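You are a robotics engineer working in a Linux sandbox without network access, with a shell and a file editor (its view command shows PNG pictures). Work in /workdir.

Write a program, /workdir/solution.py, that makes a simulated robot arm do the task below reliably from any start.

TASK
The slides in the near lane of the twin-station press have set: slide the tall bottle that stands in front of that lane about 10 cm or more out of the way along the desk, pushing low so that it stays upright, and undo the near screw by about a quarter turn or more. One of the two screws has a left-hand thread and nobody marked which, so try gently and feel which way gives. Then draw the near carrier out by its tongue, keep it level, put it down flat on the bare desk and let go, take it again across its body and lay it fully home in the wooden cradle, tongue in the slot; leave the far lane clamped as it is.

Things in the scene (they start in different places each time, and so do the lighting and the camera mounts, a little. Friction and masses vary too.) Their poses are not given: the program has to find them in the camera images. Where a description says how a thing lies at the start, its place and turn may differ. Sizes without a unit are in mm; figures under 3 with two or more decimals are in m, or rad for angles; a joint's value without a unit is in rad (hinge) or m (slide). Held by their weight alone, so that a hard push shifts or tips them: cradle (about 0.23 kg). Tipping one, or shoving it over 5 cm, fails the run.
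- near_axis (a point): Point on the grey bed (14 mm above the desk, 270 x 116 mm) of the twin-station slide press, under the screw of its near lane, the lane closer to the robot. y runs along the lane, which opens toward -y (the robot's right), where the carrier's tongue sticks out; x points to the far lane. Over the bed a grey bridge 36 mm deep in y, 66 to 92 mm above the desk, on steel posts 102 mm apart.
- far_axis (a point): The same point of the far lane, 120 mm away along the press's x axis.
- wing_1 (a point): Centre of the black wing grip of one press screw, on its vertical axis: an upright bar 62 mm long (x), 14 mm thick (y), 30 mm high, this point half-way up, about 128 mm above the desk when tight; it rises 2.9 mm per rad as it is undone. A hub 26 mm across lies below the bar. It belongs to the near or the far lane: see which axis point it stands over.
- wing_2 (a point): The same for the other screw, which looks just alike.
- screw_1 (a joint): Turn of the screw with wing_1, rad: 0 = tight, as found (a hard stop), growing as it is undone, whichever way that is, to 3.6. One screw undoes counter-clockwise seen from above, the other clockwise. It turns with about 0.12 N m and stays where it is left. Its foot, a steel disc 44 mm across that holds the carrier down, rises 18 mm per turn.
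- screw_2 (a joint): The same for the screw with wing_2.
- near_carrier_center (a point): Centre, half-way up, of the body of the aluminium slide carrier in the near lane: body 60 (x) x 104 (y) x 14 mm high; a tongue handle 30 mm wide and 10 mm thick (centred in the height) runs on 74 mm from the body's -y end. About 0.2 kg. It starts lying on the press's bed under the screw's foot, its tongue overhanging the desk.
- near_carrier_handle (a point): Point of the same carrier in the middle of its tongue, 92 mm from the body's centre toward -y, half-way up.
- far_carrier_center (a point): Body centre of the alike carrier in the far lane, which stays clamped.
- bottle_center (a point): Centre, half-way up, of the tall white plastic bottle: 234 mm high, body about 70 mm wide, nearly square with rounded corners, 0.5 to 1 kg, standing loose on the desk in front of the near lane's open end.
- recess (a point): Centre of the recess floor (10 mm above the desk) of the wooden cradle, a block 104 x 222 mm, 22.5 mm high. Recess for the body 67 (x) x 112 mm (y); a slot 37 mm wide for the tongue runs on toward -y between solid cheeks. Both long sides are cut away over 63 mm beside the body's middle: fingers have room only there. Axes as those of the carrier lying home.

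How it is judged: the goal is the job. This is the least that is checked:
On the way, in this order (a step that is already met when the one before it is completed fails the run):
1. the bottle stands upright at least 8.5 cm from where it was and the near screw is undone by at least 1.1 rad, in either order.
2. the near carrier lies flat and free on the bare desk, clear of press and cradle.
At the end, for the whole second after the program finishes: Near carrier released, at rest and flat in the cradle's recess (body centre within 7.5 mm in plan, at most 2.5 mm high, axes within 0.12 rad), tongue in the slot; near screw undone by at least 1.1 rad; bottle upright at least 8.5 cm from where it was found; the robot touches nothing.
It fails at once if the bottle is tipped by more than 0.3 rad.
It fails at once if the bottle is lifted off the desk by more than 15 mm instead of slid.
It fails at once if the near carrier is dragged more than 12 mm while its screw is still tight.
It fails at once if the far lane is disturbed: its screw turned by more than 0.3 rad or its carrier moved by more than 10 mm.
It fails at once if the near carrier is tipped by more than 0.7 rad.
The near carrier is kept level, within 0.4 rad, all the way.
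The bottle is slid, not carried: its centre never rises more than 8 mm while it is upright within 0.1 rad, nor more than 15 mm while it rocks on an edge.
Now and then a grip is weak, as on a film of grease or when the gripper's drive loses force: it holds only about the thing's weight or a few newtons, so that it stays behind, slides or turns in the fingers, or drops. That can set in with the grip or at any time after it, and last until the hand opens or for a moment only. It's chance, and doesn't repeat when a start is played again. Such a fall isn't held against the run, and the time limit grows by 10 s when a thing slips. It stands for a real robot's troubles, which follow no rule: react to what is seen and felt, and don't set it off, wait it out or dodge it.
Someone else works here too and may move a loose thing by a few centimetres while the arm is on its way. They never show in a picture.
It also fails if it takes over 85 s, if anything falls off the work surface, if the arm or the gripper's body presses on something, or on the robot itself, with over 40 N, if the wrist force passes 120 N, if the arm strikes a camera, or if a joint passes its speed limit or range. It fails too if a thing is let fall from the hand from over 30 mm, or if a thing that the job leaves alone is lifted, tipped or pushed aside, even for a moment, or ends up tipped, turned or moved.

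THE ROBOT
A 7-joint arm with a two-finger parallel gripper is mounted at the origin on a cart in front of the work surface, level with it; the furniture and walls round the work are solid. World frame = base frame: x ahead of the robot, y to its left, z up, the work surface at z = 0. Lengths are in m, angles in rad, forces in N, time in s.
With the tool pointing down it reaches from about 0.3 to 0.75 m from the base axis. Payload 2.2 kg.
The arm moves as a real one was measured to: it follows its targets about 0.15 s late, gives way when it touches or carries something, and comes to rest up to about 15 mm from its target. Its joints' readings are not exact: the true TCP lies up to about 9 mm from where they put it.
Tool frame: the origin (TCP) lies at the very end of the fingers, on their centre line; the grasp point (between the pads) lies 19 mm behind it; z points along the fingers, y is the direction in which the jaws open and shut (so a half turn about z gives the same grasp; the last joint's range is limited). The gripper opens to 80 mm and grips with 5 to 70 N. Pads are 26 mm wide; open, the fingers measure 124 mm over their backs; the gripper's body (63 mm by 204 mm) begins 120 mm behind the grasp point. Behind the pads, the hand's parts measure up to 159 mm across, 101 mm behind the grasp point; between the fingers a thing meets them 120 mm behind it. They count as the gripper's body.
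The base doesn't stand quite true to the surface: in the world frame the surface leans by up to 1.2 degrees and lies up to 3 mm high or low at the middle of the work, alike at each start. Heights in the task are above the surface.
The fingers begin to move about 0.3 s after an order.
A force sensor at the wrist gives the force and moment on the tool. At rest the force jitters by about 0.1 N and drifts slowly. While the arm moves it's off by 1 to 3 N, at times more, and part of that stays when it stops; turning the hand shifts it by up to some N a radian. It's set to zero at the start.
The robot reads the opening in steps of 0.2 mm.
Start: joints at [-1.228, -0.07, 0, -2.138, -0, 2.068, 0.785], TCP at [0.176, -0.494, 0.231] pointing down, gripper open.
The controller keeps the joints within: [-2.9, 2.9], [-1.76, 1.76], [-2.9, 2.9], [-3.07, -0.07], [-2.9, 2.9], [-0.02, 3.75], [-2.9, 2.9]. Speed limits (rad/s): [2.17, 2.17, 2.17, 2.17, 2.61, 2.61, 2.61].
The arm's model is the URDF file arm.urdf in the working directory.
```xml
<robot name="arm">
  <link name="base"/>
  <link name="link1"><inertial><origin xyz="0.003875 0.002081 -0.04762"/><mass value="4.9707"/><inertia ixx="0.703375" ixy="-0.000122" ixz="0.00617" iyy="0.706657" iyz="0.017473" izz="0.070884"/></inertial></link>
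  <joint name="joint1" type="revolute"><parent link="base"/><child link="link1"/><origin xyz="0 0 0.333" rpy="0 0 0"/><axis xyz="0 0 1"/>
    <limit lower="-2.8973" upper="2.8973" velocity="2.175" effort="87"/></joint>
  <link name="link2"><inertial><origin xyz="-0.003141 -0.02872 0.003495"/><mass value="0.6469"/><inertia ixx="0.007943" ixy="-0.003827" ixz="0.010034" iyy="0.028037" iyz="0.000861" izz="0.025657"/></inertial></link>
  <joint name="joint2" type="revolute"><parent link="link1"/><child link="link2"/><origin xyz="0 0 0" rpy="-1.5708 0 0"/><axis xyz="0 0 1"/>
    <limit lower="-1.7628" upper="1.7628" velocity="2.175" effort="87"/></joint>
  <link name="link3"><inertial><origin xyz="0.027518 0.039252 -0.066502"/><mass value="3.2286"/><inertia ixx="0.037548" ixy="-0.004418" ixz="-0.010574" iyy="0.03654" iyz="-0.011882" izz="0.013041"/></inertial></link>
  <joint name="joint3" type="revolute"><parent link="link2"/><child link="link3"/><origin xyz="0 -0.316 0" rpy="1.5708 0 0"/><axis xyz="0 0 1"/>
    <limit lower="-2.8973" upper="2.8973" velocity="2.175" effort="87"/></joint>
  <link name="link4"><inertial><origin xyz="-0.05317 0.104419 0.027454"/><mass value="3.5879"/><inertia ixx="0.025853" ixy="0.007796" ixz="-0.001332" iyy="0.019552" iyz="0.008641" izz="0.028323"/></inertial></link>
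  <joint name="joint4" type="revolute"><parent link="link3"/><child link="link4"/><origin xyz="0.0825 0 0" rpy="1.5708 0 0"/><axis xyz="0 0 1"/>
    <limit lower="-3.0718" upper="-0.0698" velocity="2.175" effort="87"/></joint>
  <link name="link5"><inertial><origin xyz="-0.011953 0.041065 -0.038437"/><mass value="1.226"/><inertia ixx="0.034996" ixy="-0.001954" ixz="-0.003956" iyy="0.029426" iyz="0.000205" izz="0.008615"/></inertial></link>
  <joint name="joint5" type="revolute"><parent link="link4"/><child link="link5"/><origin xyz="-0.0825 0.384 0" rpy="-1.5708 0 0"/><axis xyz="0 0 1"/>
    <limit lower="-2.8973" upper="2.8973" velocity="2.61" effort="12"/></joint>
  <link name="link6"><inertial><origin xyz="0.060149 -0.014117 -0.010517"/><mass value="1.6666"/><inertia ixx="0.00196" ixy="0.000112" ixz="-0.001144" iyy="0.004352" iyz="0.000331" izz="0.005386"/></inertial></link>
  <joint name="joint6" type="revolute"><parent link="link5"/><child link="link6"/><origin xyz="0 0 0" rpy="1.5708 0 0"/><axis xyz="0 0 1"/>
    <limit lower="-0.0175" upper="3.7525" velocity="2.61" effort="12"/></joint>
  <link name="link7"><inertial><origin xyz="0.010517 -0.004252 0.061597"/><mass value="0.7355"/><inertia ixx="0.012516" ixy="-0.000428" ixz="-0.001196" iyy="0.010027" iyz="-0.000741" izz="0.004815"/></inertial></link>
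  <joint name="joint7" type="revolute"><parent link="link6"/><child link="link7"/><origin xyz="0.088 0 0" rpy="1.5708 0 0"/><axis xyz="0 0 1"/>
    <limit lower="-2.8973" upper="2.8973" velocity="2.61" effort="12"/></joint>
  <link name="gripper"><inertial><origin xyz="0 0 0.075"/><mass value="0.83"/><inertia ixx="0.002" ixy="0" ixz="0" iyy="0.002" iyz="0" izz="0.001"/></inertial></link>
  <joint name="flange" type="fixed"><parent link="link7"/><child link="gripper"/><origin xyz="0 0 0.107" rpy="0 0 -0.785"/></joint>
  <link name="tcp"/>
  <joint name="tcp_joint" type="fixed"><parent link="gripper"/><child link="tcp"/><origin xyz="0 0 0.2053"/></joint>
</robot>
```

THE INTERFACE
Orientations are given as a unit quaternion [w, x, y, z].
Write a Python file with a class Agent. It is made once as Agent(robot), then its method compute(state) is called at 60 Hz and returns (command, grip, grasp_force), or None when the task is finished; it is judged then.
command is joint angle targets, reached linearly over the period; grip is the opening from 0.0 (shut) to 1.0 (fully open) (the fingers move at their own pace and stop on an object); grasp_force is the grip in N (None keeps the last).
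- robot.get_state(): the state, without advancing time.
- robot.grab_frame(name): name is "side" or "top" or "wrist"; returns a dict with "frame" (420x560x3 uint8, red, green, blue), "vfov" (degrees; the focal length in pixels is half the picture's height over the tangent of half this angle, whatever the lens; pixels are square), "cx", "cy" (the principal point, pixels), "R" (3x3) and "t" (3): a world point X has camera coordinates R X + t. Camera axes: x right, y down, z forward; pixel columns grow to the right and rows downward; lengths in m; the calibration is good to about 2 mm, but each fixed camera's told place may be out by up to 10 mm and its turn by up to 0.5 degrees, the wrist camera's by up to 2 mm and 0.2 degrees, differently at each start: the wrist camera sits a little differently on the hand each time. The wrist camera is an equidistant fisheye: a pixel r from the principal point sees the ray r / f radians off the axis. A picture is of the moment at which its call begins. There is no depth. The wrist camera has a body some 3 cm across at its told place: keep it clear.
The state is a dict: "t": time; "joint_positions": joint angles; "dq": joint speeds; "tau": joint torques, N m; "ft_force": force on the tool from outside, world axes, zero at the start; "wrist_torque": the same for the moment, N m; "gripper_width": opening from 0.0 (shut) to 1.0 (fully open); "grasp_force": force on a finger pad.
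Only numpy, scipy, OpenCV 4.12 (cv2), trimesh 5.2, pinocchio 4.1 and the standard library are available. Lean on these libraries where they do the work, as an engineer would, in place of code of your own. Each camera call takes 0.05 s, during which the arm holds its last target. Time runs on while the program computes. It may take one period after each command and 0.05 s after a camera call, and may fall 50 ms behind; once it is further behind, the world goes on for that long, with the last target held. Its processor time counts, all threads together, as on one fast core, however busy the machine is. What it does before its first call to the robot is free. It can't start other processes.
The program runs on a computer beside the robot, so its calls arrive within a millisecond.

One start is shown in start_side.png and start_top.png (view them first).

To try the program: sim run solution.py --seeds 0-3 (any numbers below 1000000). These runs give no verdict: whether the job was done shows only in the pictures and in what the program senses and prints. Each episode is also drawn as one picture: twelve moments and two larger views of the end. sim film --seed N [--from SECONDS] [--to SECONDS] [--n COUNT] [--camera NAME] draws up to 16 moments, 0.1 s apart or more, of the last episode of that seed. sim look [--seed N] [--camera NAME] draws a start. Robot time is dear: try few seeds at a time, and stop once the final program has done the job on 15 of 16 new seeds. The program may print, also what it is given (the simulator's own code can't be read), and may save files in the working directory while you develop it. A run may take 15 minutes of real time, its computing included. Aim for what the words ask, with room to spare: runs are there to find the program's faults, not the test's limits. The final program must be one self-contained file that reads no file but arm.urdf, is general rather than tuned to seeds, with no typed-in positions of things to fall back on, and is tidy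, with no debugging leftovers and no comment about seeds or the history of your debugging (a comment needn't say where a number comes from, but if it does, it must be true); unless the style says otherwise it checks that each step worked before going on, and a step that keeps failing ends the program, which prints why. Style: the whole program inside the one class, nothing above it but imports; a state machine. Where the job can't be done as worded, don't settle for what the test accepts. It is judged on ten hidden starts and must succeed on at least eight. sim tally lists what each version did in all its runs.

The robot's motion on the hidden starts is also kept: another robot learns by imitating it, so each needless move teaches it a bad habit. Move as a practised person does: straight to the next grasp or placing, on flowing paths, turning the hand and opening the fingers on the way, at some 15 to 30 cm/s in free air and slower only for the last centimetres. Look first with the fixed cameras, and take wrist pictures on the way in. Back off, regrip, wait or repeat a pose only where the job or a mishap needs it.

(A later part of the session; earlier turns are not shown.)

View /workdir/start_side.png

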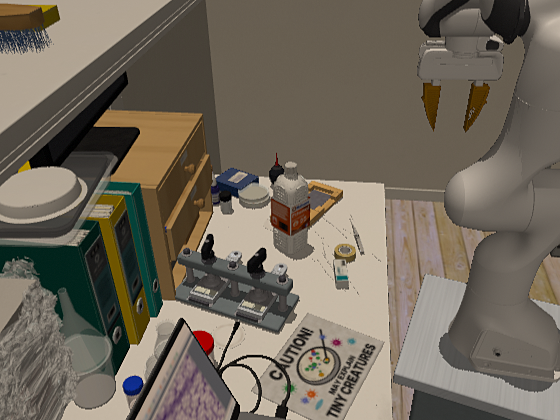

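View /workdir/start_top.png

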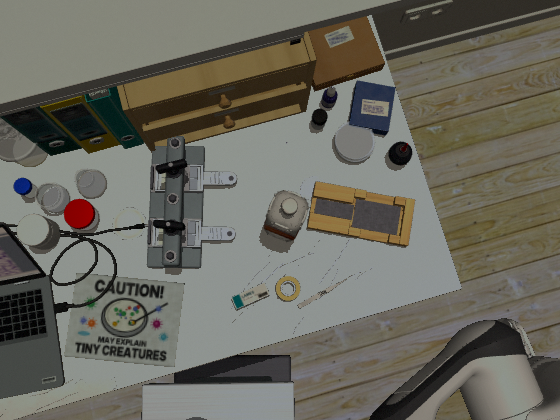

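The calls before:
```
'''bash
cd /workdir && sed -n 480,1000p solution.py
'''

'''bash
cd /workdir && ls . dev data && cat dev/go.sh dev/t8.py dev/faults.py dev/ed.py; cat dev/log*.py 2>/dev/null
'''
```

```text
                pose, share = self.match(model, picture, self.pitched(guess, pitch), 0.025, 0, 0.003, self.LOOSE)
                if share > to_beat:
                    best, best_share, to_beat = pose, share, share
        return best if best_share > 0.56 else None

    def see_in_hand(self, picture):
        """Correct how the carrier sits between the fingers, and blank it; true if it was seen."""
        expected = self.from_se3(picture.hand * self.in_hand, 0)
        pose = self.fit_carrier(picture, expected, self.HELD, 0.65)
        if pose is not None:
            self.in_hand = picture.hand.inverse() * self.se3(pose)
        self.hide_box(picture, expected if pose is None else pose, self.BODY, self.TONGUE)
        return pose is not None

    def hide_press(self, picture):
        if np.linalg.norm(self.hand[:2] - self.press[:2]) < 0.3:
            self.hide_box(picture, self.press, self.BRIDGE, self.FAR_BODY, self.FAR_TONGUE)
            self.hide_box(picture, self.wing, self.WING)

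    def jolt(self):
        """The change of force in the last half second, which leaves out the sensor's drift."""
        return self.wrench[:3] - np.mean(list(self.wrenches)[:15], 0)[:3]

    def bumped(self, limit=9):
        return np.linalg.norm(self.jolt()) > limit

    def landed(self, place):
        return len(self.route) < 2 and self.carrier[2] < place[2] + 0.004 and self.jolt()[2] > 3.2

    def lost(self):
        return self.held_width is not None and abs(self.width - self.held_width) > 0.009

    def weak(self):
        return self.pad_force < 0.5 * self.grip_force

    def over_press(self):
        return self.to_local(self.press, self.hand[:3])[1] > -0.05

    def bottle_is_aside(self):
        moved = min(np.linalg.norm(self.bottle[:2] - origin) for origin in self.bottle_origins)
        return moved > 0.1 and self.to_local(self.press, self.bottle[:3])[0] > 0.125

    def is_clear(self, carrier):
        return min(self.carrier_gaps(carrier[:2], carrier[5])[:2])[0] > 0.005

    def is_home(self, carrier):
        error = self.se3(self.home()).inverse() * self.se3(carrier)
        return (np.linalg.norm(error.translation[:2]) < 0.007 and error.translation[2] < 0.0045
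                and np.linalg.norm(pin.log3(error.rotation)) < 0.08)

    # ------------------------------------------------------------------ choosing poses

    def on_desk(self, xy, yaw, height=0.0):
        dx, dy = xy - self.press[:2]
        z = self.press[2] + self.DESK_LEAN[0] * dy - self.DESK_LEAN[1] * dx
        return np.r_[xy, z + height, self.DESK_LEAN, yaw]

    def reachable(self, pose):
        """The same hand pose with its yaw in the turn that the last joint covers."""
        middle = np.arctan2(pose[1], pose[0]) + self.WRIST_MIDDLE
        return np.r_[pose[:5], middle + self.wrap(pose[5] - middle)]

    def wrist_room(self, pose):
        """How far the hand can turn from a pose, counter-clockwise (1) and clockwise (-1)."""
        turned = pose[5] - np.arctan2(pose[1], pose[0]) - self.WRIST_MIDDLE
        return {way: self.WRIST_RANGE - way * turned for way in (1, -1)}

    def rise_to(self, height):
        z = max(self.on_desk(self.lead[:2], 0, height)[2], self.lead[2])
        return np.r_[self.lead[:2], z, self.lead[3:]], 0.16

    def leave_bottle(self):
        away = self.lead[:2] - self.bottle[:2]
        return self.lead + np.r_[0.04 * away / np.linalg.norm(away), 0.035, 0, 0, 0], 0.2

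    def pushing_pose(self, heading, along, height):
        """The hand on the line of the push, leaning as far as the elbow's range allows there."""
        xy = self.bottle[:2] + along * np.array([np.cos(heading), np.sin(heading)])
        bearing = np.arctan2(xy[1], xy[0])
        lean = np.clip((np.linalg.norm(xy) - 0.32) / 0.33, 0, 0.38)
        return np.r_[self.on_desk(xy, 0, height)[:3], lean * np.sin(bearing), -lean * np.cos(bearing),
                     np.pi + min(heading, bearing + 0.38)]

    def wing_grip(self):
        """Of the two grips across the wing, the one that leaves the wrist more room to undo it."""
        grips = [self.reachable(self.shifted(self.wing, z=0.121, turn=turn)) for turn in (0, np.pi)]
        ways = [self.undo_way] if self.undo_way else [1, -1]
        return max(grips, key=lambda grip: -0.01 * abs(grip[5] - self.hand[5]) + min(
            self.SCREW_TURN - self.undone, *(self.wrist_room(grip)[way] for way in ways)))

    def carrier_grip(self, along):
        """The grip across the carrier, fingertips just above its underside, camera over its body."""
        return self.reachable(self.shifted(self.carrier, y=along, z=self.TIP_HEIGHT, turn=np.pi / 2))

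    def carrier_width(self, along):
        return np.ptp((self.TONGUE if 1000 * along < self.BODY[1][0] else self.BODY)[0]) / 1000

    def home(self):
        return self.shifted(self.cradle, z=self.RECESS_FLOOR)

    def pitched(self, pose, angle):
        return self.from_se3(self.se3(pose) * pin.exp6(np.array([0, 0, 0, angle, 0, 0.0])), pose[5])

    def hand_for(self, carrier):
        return self.reachable(self.from_se3(self.se3(carrier) * self.in_hand.inverse(), 0))

    def choose_grip(self):
        """Where along the carrier the fingers have the most room, the preferred grips first."""
        def crowding(along):
            hand, half = self.carrier_grip(along), self.carrier_width(along) / 2
            tips = self.to_world(hand, [[x, side * (half + y), z] for x in (-0.015, 0, 0.015) for side in (-1, 1)
                                        for y, z in ((0.002, 0), (0.008, 0), (0.016, 0), (0.022, 0.014))])
            local, solids = self.to_local(self.cradle, tips)[:, None], self.models.cradle.solids
            in_cradle = ((local > solids[..., 0]) & (local < solids[..., 1])).all(2).any(1)
            return (in_cradle.sum() + (self.obstacle_gap(tips[:, :2]) < 0.004).sum()
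                    + 10 * (self.palm_gap(hand[:2], hand[5])[0] < 0.005))

        return min(self.BODY_GRIPS + self.SPARE_GRIPS, key=lambda along: crowding(along) + 2 * self.misses[along])

    def map_obstacles(self, top):
        """Map the distance to whatever differs from the desk in colour, the job's things apart."""
        self.hide_box(top, self.press, np.add(self.BED, ((-5, 5), (-5, 5), (0, 135))))
        self.hide_box(top, self.cradle, np.add(self.CRADLE, (-5, 5)))
        self.hide_box(top, self.bottle, np.add(self.BOTTLE, (-15, 15)))
        centre, half, step = self.bottle[:2].copy(), 90, 0.004
        view = self.plan_view(top, centre, 0.0, (half, half), step)
        view -= np.nanmedian(view[half - 30:half + 30, half - 30:half + 30], axis=(0, 1))
        taken = ((np.ptp(view, axis=2) > 0.35) | (view.mean(2) < -0.95)).astype(np.uint8)
        gap = step * cv2.distanceTransform(1 - cv2.medianBlur(taken, 3), cv2.DIST_L2, 5)

        def obstacle_gap(points):
            origin = centre + (self.press - self.press_seen_by["top"])[:2]
            cells = np.clip(np.round((points - origin) / step).astype(int) + half, 0, 2 * half)
            return gap[cells[..., 0], cells[..., 1]]

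        self.obstacle_gap = obstacle_gap

    @staticmethod
    def shortfall(gap, wanted):
        return np.square(np.maximum(wanted - gap, 0) / 0.01)

    def choose_push(self):
        """Heading and length of a push that frees the lane for the palm and meets nothing."""
        heading, length = (a.ravel() for a in np.meshgrid(
            self.press[5] + np.arange(-0.5, 0.51, 0.025), np.arange(0.05, 0.22, 0.005)))
        move = length[:, None] * np.c_[np.cos(heading), np.sin(heading)]
        track = self.bottle[:2] + np.linspace(0.15, 1, 7)[:, None, None] * move
        end = track[-1]
        beside_lane = (end - self.press[:2]) @ self.rotation(self.press)[:2, 0]
        cost = (self.shortfall(self.plan_gap(track, self.cradle, self.CRADLE), 0.058).mean(0) * 3
                + self.shortfall(self.plan_gap(track, self.press, self.FAR_TONGUE).min(0), 0.068) * 3
                + self.shortfall(self.obstacle_gap(end), 0.082)
                + self.shortfall(beside_lane, 0.168)
                + sum(self.shortfall(np.linalg.norm(end - origin, axis=1), 0.122) * 4
                      for origin in self.bottle_origins + ([] if self.pushed else [self.bottle[:2]]))
                + 2 * np.square(heading - np.arctan2(self.bottle[1], self.bottle[0])) + 3 * length)
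        return heading[cost.argmin()], length[cost.argmin()]

    def carrier_gaps(self, xy, yaw):
        """Room between carriers at these places and the press, the cradle and anything else."""
        rim = np.concatenate([self.rim(box, xy, yaw) for box in (self.BODY, self.TONGUE)], 1)
        return (self.plan_gap(rim, self.press, self.BED).min(1),
                self.plan_gap(rim, self.cradle, self.CRADLE).min(1), self.obstacle_gap(rim).min(1))

    def palm_gap(self, xy, yaw):
        return self.plan_gap(self.rim(self.PALM, xy, yaw), self.bottle, self.BOTTLE).min(1)

    def choose_spot(self):
        """The nearest place on the bare desk before the lane with room round carrier and hand."""
        x, y, turn = (a.ravel() for a in np.meshgrid(
            np.arange(-0.03, 0.031, 0.01), np.arange(-0.15, -0.119, 0.005), np.arange(-0.6, 0.31, 0.1)))
        places, yaw = self.to_world(self.press, np.c_[x, y, 0 * x]), self.press[5] + turn
        press, cradle, others = self.carrier_gaps(places[:, :2], yaw)
        handle = places[:, :2] + self.HANDLE * np.c_[-np.sin(yaw), np.cos(yaw)]
        k = np.argmin(self.shortfall(press, 0.025) * 2 + self.shortfall(cradle, 0.02) * 2
                      + self.shortfall(others, 0.025) + self.shortfall(self.obstacle_gap(handle), 0.06)
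                      + self.shortfall(self.palm_gap(handle, yaw + np.pi / 2), 0.025) * 2
                      + self.shortfall(self.plan_gap(handle, self.cradle, self.CRADLE), 0.042)
                      + np.square(x / 0.05) + np.square(turn) - y)
        return self.on_desk(places[k, :2], yaw[k])

    def choose_swing(self, start, end):
        """Hand poses between two, bowed toward the robot just enough to keep off the bottle."""
        share = np.linspace(0, 1, 12)[1:-1, None]
        line = start + share * (end - start)
        inward = -np.r_[line[4, :2], np.zeros(4)] / np.linalg.norm(line[4, :2])
        for bow in np.arange(0, 0.071, 0.01):
            path = line + bow * np.sin(np.pi * share ** 0.7) * inward
            if self.palm_gap(path[:, :2], path[:, 5]).min() > 0.03:
                break
        return list(path)

    # ------------------------------------------------------------------ motion
    # A lead point runs along the route's straight legs. Two moving averages round its corners
    # and speed steps into the reference that the arm follows.

    def within(self, plan, *distances):
        """Cues that come true as the hand gets this near to the end of the planned route."""
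        return [lambda d=d: np.linalg.norm((self.hand - plan()[-1][0])[:3]) < d for d in distances]

    def follow(self, plan, guard=None, look=None, cues=(), entry=-2, fingers=None, cancel=None,
               turn_rate=TURN_RATE, settle=sum(SMOOTHING)):
        """Move through the (pose, speed) legs that plan() gives; true if the end was reached.

        At each cue look() takes a picture and the route is planned afresh; after a large change
        the hand comes in again by the leg with index entry. The arm halts at once if guard() is
        true, and pulls up smoothly if cancel() is true, look() is false or the carrier is lost.
        fingers, an (opening, force), is ordered so that they start as the hand arrives. The next
        move may begin settle periods after the lead point has arrived.
        """
        legs, cues = plan(), deque(cues)
        self.route, self.idle, self.turn_rate = deque(legs), 0, turn_rate
        while self.route or self.idle < settle:
            if guard and guard():
                self.halt()
                return False
            if self.lost() or (cancel and cancel()):
                return (yield from self.pull_up())
            if fingers and self.idle > 4:
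                self.opening, self.grip_force = fingers
            if cues and cues[0]():
                cues.popleft()
                if not (yield from look()):
                    return (yield from self.pull_up())
                fresh, k = plan(), -max(len(self.route), 1)
                change = fresh[k][0] - legs[k][0]
                if np.linalg.norm(change[:3]) < 0.01 and np.linalg.norm(change[3:]) < 0.06:
                    self.lead = self.lead + change
                elif k > entry:
                    self.brake()
                    k = entry
                legs, self.route, self.idle = fresh, deque(fresh[k:]), 0
            yield
        return True

    def pull_up(self):
        self.brake()
        while self.idle < self.SMOOTHING[1] + self.DELAY:
            yield
        return False

    def brake(self):
        """Drop the route and call the lead point back, so that the arm soon comes smoothly to rest."""
        self.route.clear()
        self.lead, self.idle = self.averages[1][-1], 0
        self.averages[0].extend([self.lead] * self.SMOOTHING[0])

    def halt(self):
        """Drop the route and stay where the arm is, without pressing on."""
        self.route.clear()
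        self.lead, self.idle = self.hand.copy(), 0
        self.averages = [deque([self.lead] * n, n) for n in self.SMOOTHING]
        self.references = deque([self.joints] * 12, 12)
        self.wrenches = deque([self.wrench] * 36, 36)
        self.friction_sign, self.trim = np.zeros(7), np.zeros(7)

    def sense(self, state):
        self.time, self.joints = state["t"], np.array(state["joint_positions"])
        self.width, self.pad_force = state["gripper_width"] * self.OPENING, state["grasp_force"]
        yaw = self.joints[0] + self.joints[2] + self.WRIST_MIDDLE - self.joints[6]
        self.hand = self.from_se3(self.hand_placement(self.joints), yaw)
        wrench = np.r_[state["ft_force"], state["wrist_torque"]]
        if self.lead is None:
            self.wrench, self.served_at = wrench, self.time
            self.halt()
        self.wrenches.append(wrench)
        self.wrench = np.mean(list(self.wrenches)[-3:], 0)
        if self.held_width is not None and not self.lost() and self.pad_force > 0.5:
            self.carrier = self.from_se3(self.se3(self.hand) * self.in_hand, self.carrier[5])

    def hand_placement(self, joints):
        pin.framesForwardKinematics(self.arm, self.arm_data, joints)
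        tcp = self.arm_data.oMf[self.tcp_frame]
        return pin.SE3(tcp.rotation * [1, -1, -1], tcp.translation)

    def jacobian(self, joints, frame):
        return pin.computeFrameJacobian(self.arm, self.arm_data, joints, frame, pin.LOCAL_WORLD_ALIGNED)

    def advance(self):
        """Move the reference on by one period."""
        left = self.PERIOD
        self.idle = 0 if self.route else self.idle + 1
        while self.route and left > 0:
            goal, speed = self.route[0]
            gap = goal - self.lead
            swing = np.arctan2(goal[1], goal[0]) - np.arctan2(self.lead[1], self.lead[0])
            needed = max(np.linalg.norm(gap[:3]) / speed, np.linalg.norm(gap[3:5]) / 0.7,
                         abs(gap[5] - swing) / self.turn_rate, 1e-9)
            self.lead = self.lead + gap * min(left / needed, 1)
            if needed <= left:
                self.route.popleft()
            left -= needed
        pose = self.lead
        for average in self.averages:
            average.append(pose)
            pose = np.mean(average, 0)

        joints, rotation = self.references[-1], self.rotation(pose)
        for _ in range(2):
            now, J = self.hand_placement(joints), self.jacobian(joints, self.tcp_frame)
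            error = np.r_[pose[:3] - now.translation, pin.log3(rotation @ now.rotation.T)]
            elbow_up = -np.eye(7)[2] * joints[2] * min(20 * np.linalg.norm(error[:3]), 0.1)
            joints = joints + elbow_up + J.T @ np.linalg.solve(J @ J.T + 1e-5 * np.eye(6), error - J @ elbow_up)
        self.references.append(joints)

    def servo(self):
        """The joint target that makes the soft, sticky arm follow the reference."""
        for _ in range(np.clip(round((self.time - self.served_at) / self.PERIOD), 1, 4)):
            self.advance()
        self.served_at = self.time
        before, last, joints = list(self.references)[-3:]
        speed, acceleration = (joints - last) / self.PERIOD, (joints - 2 * last + before) / self.PERIOD ** 2
        expected = 0.6 * self.references[-1 - self.DELAY] + 0.4 * self.references[-2 - self.DELAY]
        error = np.zeros(7) if self.soft else expected - self.joints

        J = self.jacobian(joints, self.flange_frame)
        stiffness = self.JOINT_K + J.T * self.FLANGE_K @ J
        damping = self.JOINT_D + J.T * self.FLANGE_D @ J
        self.friction_sign = np.clip(self.friction_sign + self.PERIOD * (1000 * speed + 200 * error), -1, 1)
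        trim_rate = 2.5 / (1 + (np.abs(speed).max() / 0.4) ** 2)
        self.trim = np.clip(self.trim + trim_rate * self.PERIOD * stiffness @ error, -2, 2)
        inertia = pin.rnea(self.arm, self.arm_data, joints, speed, acceleration).copy()
        inertia -= pin.computeGeneralizedGravity(self.arm, self.arm_data, joints)
        torque = (inertia + damping @ speed + self.FRICTION * self.friction_sign + self.trim
                  + (self.SAG + self.payload) * J[2])
        target = joints + np.linalg.solve(stiffness, torque) + 0.4 * error
        if self.shooting:
            target += 0.025 * speed  # run ahead by half the pause that the picture causes
        return np.clip(target, self.arm.lowerPositionLimit + 0.02, self.arm.upperPositionLimit - 0.02)

    # ------------------------------------------------------------------ geometry

    @staticmethod
    def rotation(pose):
        c, s = np.cos(pose[5]), np.sin(pose[5])
        return pin.exp3(np.array([pose[3], pose[4], 0.0])) @ [[c, -s, 0], [s, c, 0], [0, 0, 1]]

    @staticmethod
    def wrap(angle, period=2 * np.pi):
        return (angle + period / 2) % period - period / 2

    def to_world(self, pose, points):
        return np.asarray(points) @ self.rotation(pose).T + pose[:3]

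    def to_local(self, pose, points):
        return (np.asarray(points) - pose[:3]) @ self.rotation(pose)

    def shifted(self, pose, x=0.0, y=0.0, z=0.0, turn=0.0):
        """The pose moved along and turned about its own axes."""
        return np.r_[self.to_world(pose, [x, y, z]), pose[3:5], pose[5] + turn]

    def se3(self, pose):
        return pin.SE3(self.rotation(pose), pose[:3].copy())

    def from_se3(self, placement, near_yaw):
        normal = placement.rotation[:, 2]
        lean = np.array([-normal[1], normal[0], 0.0])
        lean /= np.sinc(np.arccos(min(normal[2], 1.0)) / np.pi)
        flat = pin.exp3(-lean) @ placement.rotation
        yaw = near_yaw + self.wrap(np.arctan2(flat[1, 0], flat[0, 0]) - near_yaw)
        return np.r_[placement.translation, lean[:2], yaw]

    @staticmethod
    def corners(box):
        return np.array(list(itertools.product(*box))) / 1000

    def plan_gap(self, points, pose, box):
        """Signed distance in plan from points (..., 2) to a box of the thing at pose."""
        span = np.array(box[:2]) / 1000
        local = (points - pose[:2]) @ self.rotation(pose)[:2, :2]
        out = np.abs(local - span.mean(1)) - np.ptp(span, axis=1) / 2
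        return np.linalg.norm(np.maximum(out, 0), axis=-1) + np.minimum(out.max(-1), 0)

    def rim(self, box, xy, yaw):
        """Points in plan round a box, for each of many places xy and turns yaw."""
        local = self.rectangle(box[0], box[1], 0, self.DARK, 10)[:, :2]
        local = np.vstack([local, self.corners(box)[::2, :2]]) @ [1, 1j]
        turned = np.exp(1j * np.atleast_1d(yaw))[:, None] * local
        return np.stack([turned.real, turned.imag], -1) + np.atleast_2d(xy)[:, None]

    # ------------------------------------------------------------------ edge models
    # An edge sample is a row: point (3), level outward normal (3), contrast (3), outline flag.
    # The contrast weighs log(R, G, B) so that inside minus outside comes to about 1 or more.
    # With the contrast ANY, a run of samples matches whatever change of colour they all share.
    # An outline sample counts only where it lies on the thing's silhouette.

    @staticmethod
    def rectangle(xs, ys, z, contrast, spacing, outline=False):
        ring = np.array([[xs[0], ys[0]], [xs[1], ys[0]], [xs[1], ys[1]], [xs[0], ys[1]]], float)
        rows = []
        for a, b in zip(ring, np.roll(ring, -1, 0)):
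            length = np.linalg.norm(b - a)
            along, count = (b - a) / length, max(round(length / spacing), 1)
            for k in range(count):
                x, y = (a + (b - a) * (k + 0.5) / count) / 1000
                rows.append([x, y, z / 1000, along[1], -along[0], 0, *contrast, outline])
        return np.array(rows)

    @staticmethod
    def circle(x, y, z, radius, contrast, count):
        turns = (np.arange(count) + 0.5) * 2 * np.pi / count
        return np.array([[(x + radius * c) / 1000, (y + radius * s) / 1000, z / 1000,
                          c, s, 0, *contrast, 0] for c, s in zip(np.cos(turns), np.sin(turns))])

    def build_models(self):
        def model(edges, solids):
            edges = np.vstack(edges)
            turns = np.abs(np.diff(edges[:, 2:9], axis=0)).max(1) > 1e-6
            run = np.where(edges[:, 6:9].any(1), -1, np.r_[0, np.cumsum(turns)])
            return SimpleNamespace(edges=edges, run=run, solids=np.array(solids) / 1000)

        def outline(box, contrast, spacing):
            return [self.rectangle(box[0], box[1], z, contrast, spacing, True) for z in box[2]]

        dark, wood, red = self.DARK, self.WOOD, self.RED
        press = outline(self.BED, 2 * dark, 22)
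        for x in (-58, 60, 178):
            press += [self.circle(x, 0, 99.5, 7.7, dark, 8), self.circle(x, 0, 96, 12, -2 * dark, 8)]
        press += [self.circle(x, 0, 145.7, 5, -dark, 12) for x in (0, 120)]

        bar = ((-28.3, 28.3), (-6, 6), (117, 144))  # its rounded edges make it look smaller
        wing = outline(bar, dark, 3) + [self.circle(0, 0, 145.7, 5, -dark, 16)]

        lower, upper = (self.rectangle(*self.LABEL[:2], z, sign * red, 5)
                        for z, sign in zip(self.LABEL[2], (1, -1)))
        upper[np.abs(upper[:, 3]) > 0.5, 2] -= 0.016  # a white heading on front and back
        uprights = [[x, y, z / 1000, np.sign(x) * 0.707, np.sign(y) * 0.707, 0, *red, True]
                    for x, y, _ in self.corners(self.LABEL)[::2]
                    for z in np.linspace(*self.LABEL[2], 13)[1:-3]]

        carrier = [self.rectangle((-25.7, 25.7), (23, 38.2), 13.7, self.ANY, 5),
                   self.rectangle((-25.7, 25.7), (-38.5, -23), 13.7, self.ANY, 5),
                   self.circle(0, -114, 12.8, 5, 1.5 * dark, 24)]
        body, tongue = ((-30, 30), (-52, 52), (1, 13.2)), ((-15.1, 15.1), (-126, -51), (2.5, 11.5))
        carrier += outline(body, self.ANY, 10) + outline((tongue[0], (-110, -54), tongue[2]), self.ANY, 9)

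        sides, (mouth, end), heights = self.CRADLE
        walls = [(sides, (56, end), heights)] + [
            (sorted((np.sign(side) * inner, side)), ys, heights) for side in sides
            for inner, ys in ((18.5, (mouth, -56)), (33.5, (-56, -31.5)), (33.5, (31.5, 56)))]
        foot, top = outline(self.CRADLE, wood, 12)
        top[np.abs(top[:, 1]) < 0.0315, 2] = self.RECESS_FLOOR
        felt = [self.rectangle((-32, 32), (-50.3, 50.3), 10.3, -wood, 8),
                self.rectangle((-16.8, 16.8), (-136.5, -53), 10.3, -wood, 11)]

        return SimpleNamespace(
            press=model(press, [self.BED, self.BRIDGE]),
            wing=model(wing, [bar, ((-15, 15), (-15, 15), (92, 108))]),
            bottle=model([lower, upper, uprights], [(*self.LABEL[:2], self.BOTTLE[2])]),
            carrier=model(carrier, [body, tongue]),
            cradle=model([foot, top] + felt, walls + [(*self.CRADLE[:2], (0, 10))]))

    # ------------------------------------------------------------------ vision

    def develop(self, shot, fisheye):
        """A camera's answer as a picture in log colour, in which shade is nearly an offset."""
        R, t = np.asarray(shot["R"]), np.asarray(shot["t"])
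        smooth = cv2.GaussianBlur(shot["frame"].astype(np.float32), (3, 3), 0.7)
        return SimpleNamespace(
            log=np.log(smooth + 8), R=R, t=t, eye=-R.T @ t, fisheye=fisheye,
            focal=len(smooth) / 2 / np.tan(np.radians(shot["vfov"]) / 2),
            centre=np.array([shot["cx"], shot["cy"]]))

    @staticmethod
    def project(picture, points):
        p = points @ picture.R.T + picture.t
        if picture.fisheye:
            off_axis = np.hypot(p[..., 0], p[..., 1]) + 1e-12
            scale = np.arctan2(off_axis, p[..., 2]) / off_axis
        else:
            scale = 1 / p[..., 2]
        return picture.centre + picture.focal * scale[..., None] * p[..., :2]

    @staticmethod
    def sample(picture, pixels):
        return cv2.remap(picture.log, pixels.astype(np.float32), None, cv2.INTER_LINEAR,
                         borderValue=(np.nan,) * 3)

    def hide(self, picture, points):
        """Blank the part of the picture that the convex hull of the points covers."""
        points = ((points[:, None] + points) / 2).reshape(-1, 3)
        hull = cv2.convexHull(self.project(picture, points).round().astype(np.int32))
        cv2.fillConvexPoly(picture.log, hull, (np.nan,) * 3)

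    def hide_box(self, picture, pose, *boxes):
        for box in boxes:
            self.hide(picture, self.to_world(pose, self.corners(np.add(box, (-1.5, 1.5)))))

    def hide_fingers(self, picture, hand, width):
        for side in (-1, 1):
            self.hide(picture, self.to_world(hand, [
                [x, side * (width / 2 + y), z] for x in (-0.016, 0.016)
                for z, back in ((-0.001, 0.004), (0.075, 0.032), (0.15, 0.05)) for y in (-0.002, back)]))
        picture.log[-12:] = np.nan

    def plan_view(self, picture, centre, z, half, step):
        """The picture laid on a level plane: rows along x, columns along y, half cells each way."""
        x, y = (centre[k] + step * np.arange(-half[k], half[k] + 1) for k in (0, 1))
        grid = np.stack(np.broadcast_arrays(x[:, None], y, z), -1)
        return self.sample(picture, self.project(picture, grid))

    def visible(self, model, pose, picture):
        """Which edge samples the thing itself does not hide from the camera."""
        eye = self.to_local(pose, picture.eye)
        outline = model.edges[:, 9] > 0
        start = model.edges[:, :3] + 0.0006 * model.edges[:, 3:6]
        start[~outline, 2] += 0.0003
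        cuts = (model.solids - start[:, None, :, None]) / (eye - start + 1e-12)[:, None, :, None]
        enter, leave = cuts.min(3).max(2), cuts.max(3).min(2)
        return ~((leave > enter) & (outline[:, None] | (leave > 0))).any(1)

    def search(self, model, picture, guess, reach, turn, step):
        """The best match on a grid of places and turns round the guess."""
        free = model.edges[model.run >= 0]
        edges = np.vstack([model.edges[model.run < 0]] + [free + np.r_[np.zeros(6), tone, 0] for tone in self.TONES])
        source = np.r_[np.flatnonzero(model.run < 0), np.tile(np.flatnonzero(model.run >= 0), 3)]
        radius = np.linalg.norm(edges[:, :2], axis=1).max()
        half = np.ceil(np.broadcast_to(reach, 2) / step).astype(int)
        border = int(radius / step) + 5
        heights = np.round(self.to_world(guess, edges[:, :3])[:, 2] / step) * step
        layers, layer_of = np.unique(np.c_[heights, edges[:, 6:9]], axis=0, return_inverse=True)
```

```text
.:
arm.urdf
data
dev
pics
solution.py
start_side.png
start_top.png

data:
cal0.pkl
flt0.pkl
flt1.pkl
flt3.pkl
old0.pkl
old1.pkl
old2.pkl
old3.pkl
run0.pkl
run1.pkl
run2.pkl
run20.pkl
run26.pkl
run3.pkl
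run30.pkl
run4.pkl
run5.pkl
run9.pkl
s0.pkl
s1.pkl
s10.pkl
s11.pkl
s12.pkl
s13.pkl
s14.pkl
s15.pkl
s16.pkl
s17.pkl
s18.pkl
s19.pkl
s2.pkl
s20.pkl
s21.pkl
s22.pkl
s23.pkl
s24.pkl
s25.pkl
s26.pkl
s27.pkl
s28.pkl
s29.pkl
s3.pkl
s30.pkl
s31.pkl
s4.pkl
s5.pkl
s6.pkl
s7.pkl
s8.pkl
s9.pkl
survey.pkl

dev:
an.py
arm.py
cal.py
cal2.py
cal3.py
cal4.py
cal5.py
clr.py
dump.py
ed.py
faults.py
go.sh
id.py
last.txt
logger.py
run.py
survey.py
t1.py
t2.py
t3.py
t4.py
t5.py
t6.py
t7.py
t8.py
tv.py
u.py
v1.py
v2.py
v3.py
v4.py
v5.py
#!/bin/bash
cd /workdir; cat solution.py dev/logger.py $2 > dev/run.py; sim run dev/run.py --seeds $1 | tee dev/last.txt | grep -v "^  printed"
awk '/^seed [0-9]+:/{s=$2; sub(":","",s)} /TAG/{print "mv data/r"$2".pkl data/run"s".pkl"}' dev/last.txt | sh
from tv import *
import os
class R:
    def __init__(s,d): s.d=d
    def grab_frame(s,n): return s.d[n]
    def get_state(s): return s.d['state']
ims=[]; os.chdir('/workdir')
for i in range(32):
    d=load(i); a=Agent(R(d)); qs=[]; m=a.match
    def match(*x):
        r=m(*x); qs.append(round(float(r[1]),2)); return r
    a.match=match
    for _ in range(3): a.compute(d['state'])
    if a.state_name!='push_bottle': print(i,'FAIL',qs); continue
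    h,l=a.choose_push(); b0=a.bottle.copy(); tr=b0[:2]+np.linspace(0,l,20)[:,None]*[np.cos(h),np.sin(h)]; a.bottle=a.on_desk(tr[-1],h); s=a.choose_spot(); g=a.shifted(s,y=a.HANDLE,turn=np.pi/2)
    print(i,qs,'b',b0[[0,1,5]].round(2),'head %.2f len %.3f lane %.3f'%(h,l,a.to_local(a.press,a.bottle[:3])[0]),'cr %.0f tong %.0f obs %.0f'%(a.plan_gap(tr,a.cradle,a.CRADLE).min()*1e3,a.plan_gap(tr,a.press,a.FAR_TONGUE).min()*1e3,a.obstacle_gap(tr[-1])*1e3),'spot',(np.ravel(a.carrier_gaps(s[:2],s[5]))*1e3).round(),'palm %.0f turn %.1f'%(a.palm_gap(g[:2],g[5])[0]*1e3,s[5]-a.press[5]),'wing %.2f'%a.wing_grip()[5])
    x,y=np.meshgrid(np.arange(.78,.28,-.002),np.arange(.2,-.44,-.002),indexing='ij'); im=ortho(d['top'],0,.28,.78,-.44,.2,.002,grid=False); im[a.obstacle_gap(np.stack([x,y],-1))<.001]=(200,0,200)
    for p in np.vstack([a.rim(a.BOTTLE,tr[-1],h)[0],a.rim(a.BODY,s[:2],s[5])[0],a.rim(a.TONGUE,s[:2],s[5])[0],tr]): cv2.circle(im,(int((.2-p[1])/.002),int((.78-p[0])/.002)),1,(0,255,0),-1)
    ims.append(im)
sheet(ims,6,'/workdir/pics/a.png')

Logged = Agent
class Agent(Logged):
    # (state, delay after entering, kind, duration); each fires once, in order
    PLAN = {'88604920': [('undo_screw',1.0,'weak',9),('draw_out',0.1,'weak',9),('lay_in_cradle',1.35,'open',0.15)],
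            '25581428': [('draw_out',0.65,'open',0.15),('lay_in_cradle',0.15,'weak',9),('lay_in_cradle',1.65,'open',0.15)],
            '33486016': [('draw_out',0.2,'open',0.15),('lay_in_cradle',0.75,'open',0.15),('lay_in_cradle',0.8,'weak',9)]}
    todo=None; since=0; gen=None; on=None
    def hook(s,out):
        if s.tag is None: return out
        if s.todo is None: s.todo=list(s.PLAN[s.tag]); s.used=None
        if s.running is not s.gen: s.gen,s.since=s.running,s.time
        if not s.on and s.todo and s.used is not s.gen and s.state_name==s.todo[0][0] and s.time>s.since+s.todo[0][1]:
            f=s.todo.pop(0); s.on=(f[2],s.time+f[3]); s.used=s.gen; print('   INJECT',f,round(s.time,1))
        if s.on and (s.time>s.on[1] or out[1]>0): s.on=None
        if s.on: return (out[0],out[1],5) if s.on[0]=='weak' else (out[0],1.0,out[2])
        return out
def edit(*pairs):
    t=open('/workdir/solution.py').read()
    for a,b in pairs:
        assert t.count(a)==1,(t.count(a),a); t=t.replace(a,b)
    open('/workdir/solution.py','w').write(t)
def method(name,new):
    t=open('/workdir/solution.py').read(); a=t.index('    def %s('%name)
    import re
    b=a+10+re.search(r'\n\n    (def |@|# ---)',t[a+10:]).start()
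    open('/workdir/solution.py','w').write(t[:a]+new.strip('\n')+t[b:])


import pickle, time, os
Base = Agent
class Agent(Base):
    def __init__(s, robot):
        super().__init__(robot); s.L=[]; s.shots=[]; s.fits=[]; s.ev=[]; s.prev=None; s.tag=None
    def develop(s, shot, fisheye):
        if s.tag is None: s.tag='%08d'%(abs(hash(tuple(np.round(shot['t'],6))))%10**8)
        s.shots.append(dict(shot,fisheye=fisheye,time=s.time,hand=s.hand.copy(),width=s.width,st=s.state_name)); p=super().develop(shot,fisheye); p.k=len(s.shots)-1; return p
    def match(s, model, picture, guess, *a):
        r=super().match(model,picture,guess,*a)
        name=[n for n,m in vars(s.models).items() if m is model][0]
        s.fits.append((picture.k,name,guess.copy(),r[0].copy(),r[1],r[1]>.42,np.packbits(np.isnan(picture.log[...,0])))); return r
    def hook(s,out): return out
    def compute(s, st):
        t0=time.process_time(); out=super().compute(st); dt=time.process_time()-t0
        if s.state_name!=s.prev: s.prev=s.state_name; s.ev.append('%s@%.1f'%(s.prev,s.time))
        if out is not None:
            out=s.hook(out)
            ref=s.from_se3(s.hand_placement(s.references[-1-s.DELAY]),s.hand[5])
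            s.L.append(dict(st,t=s.time,hand=s.hand,ref=ref,cmd=out[0],grip=out[1],name=s.state_name,cpu=dt))
        if out is None or (s.time>70):
            pickle.dump((s.L,s.shots,s.fits),open('/workdir/data/r%s.pkl'%s.tag,'wb'))
            print('TAG',s.tag,' '.join(s.ev))
            e=s.from_se3(s.se3(s.cradle).inverse()*s.se3(s.carrier),0)
            print('undone %.2f way %d'%(s.undone,s.undo_way),'bottle',[round(float(np.linalg.norm(s.bottle[:2]-o)),3) for o in s.bottle_origins],s.bottle[:2].round(3),'lane',s.to_local(s.press,s.bottle[:3])[:2].round(3),'home',(e*1000).round(1))
            print('minq',{n:round(float(min(f[4] for f in s.fits if f[1]==n)),2) for n in {f[1] for f in s.fits}})
            return None
        return out
```

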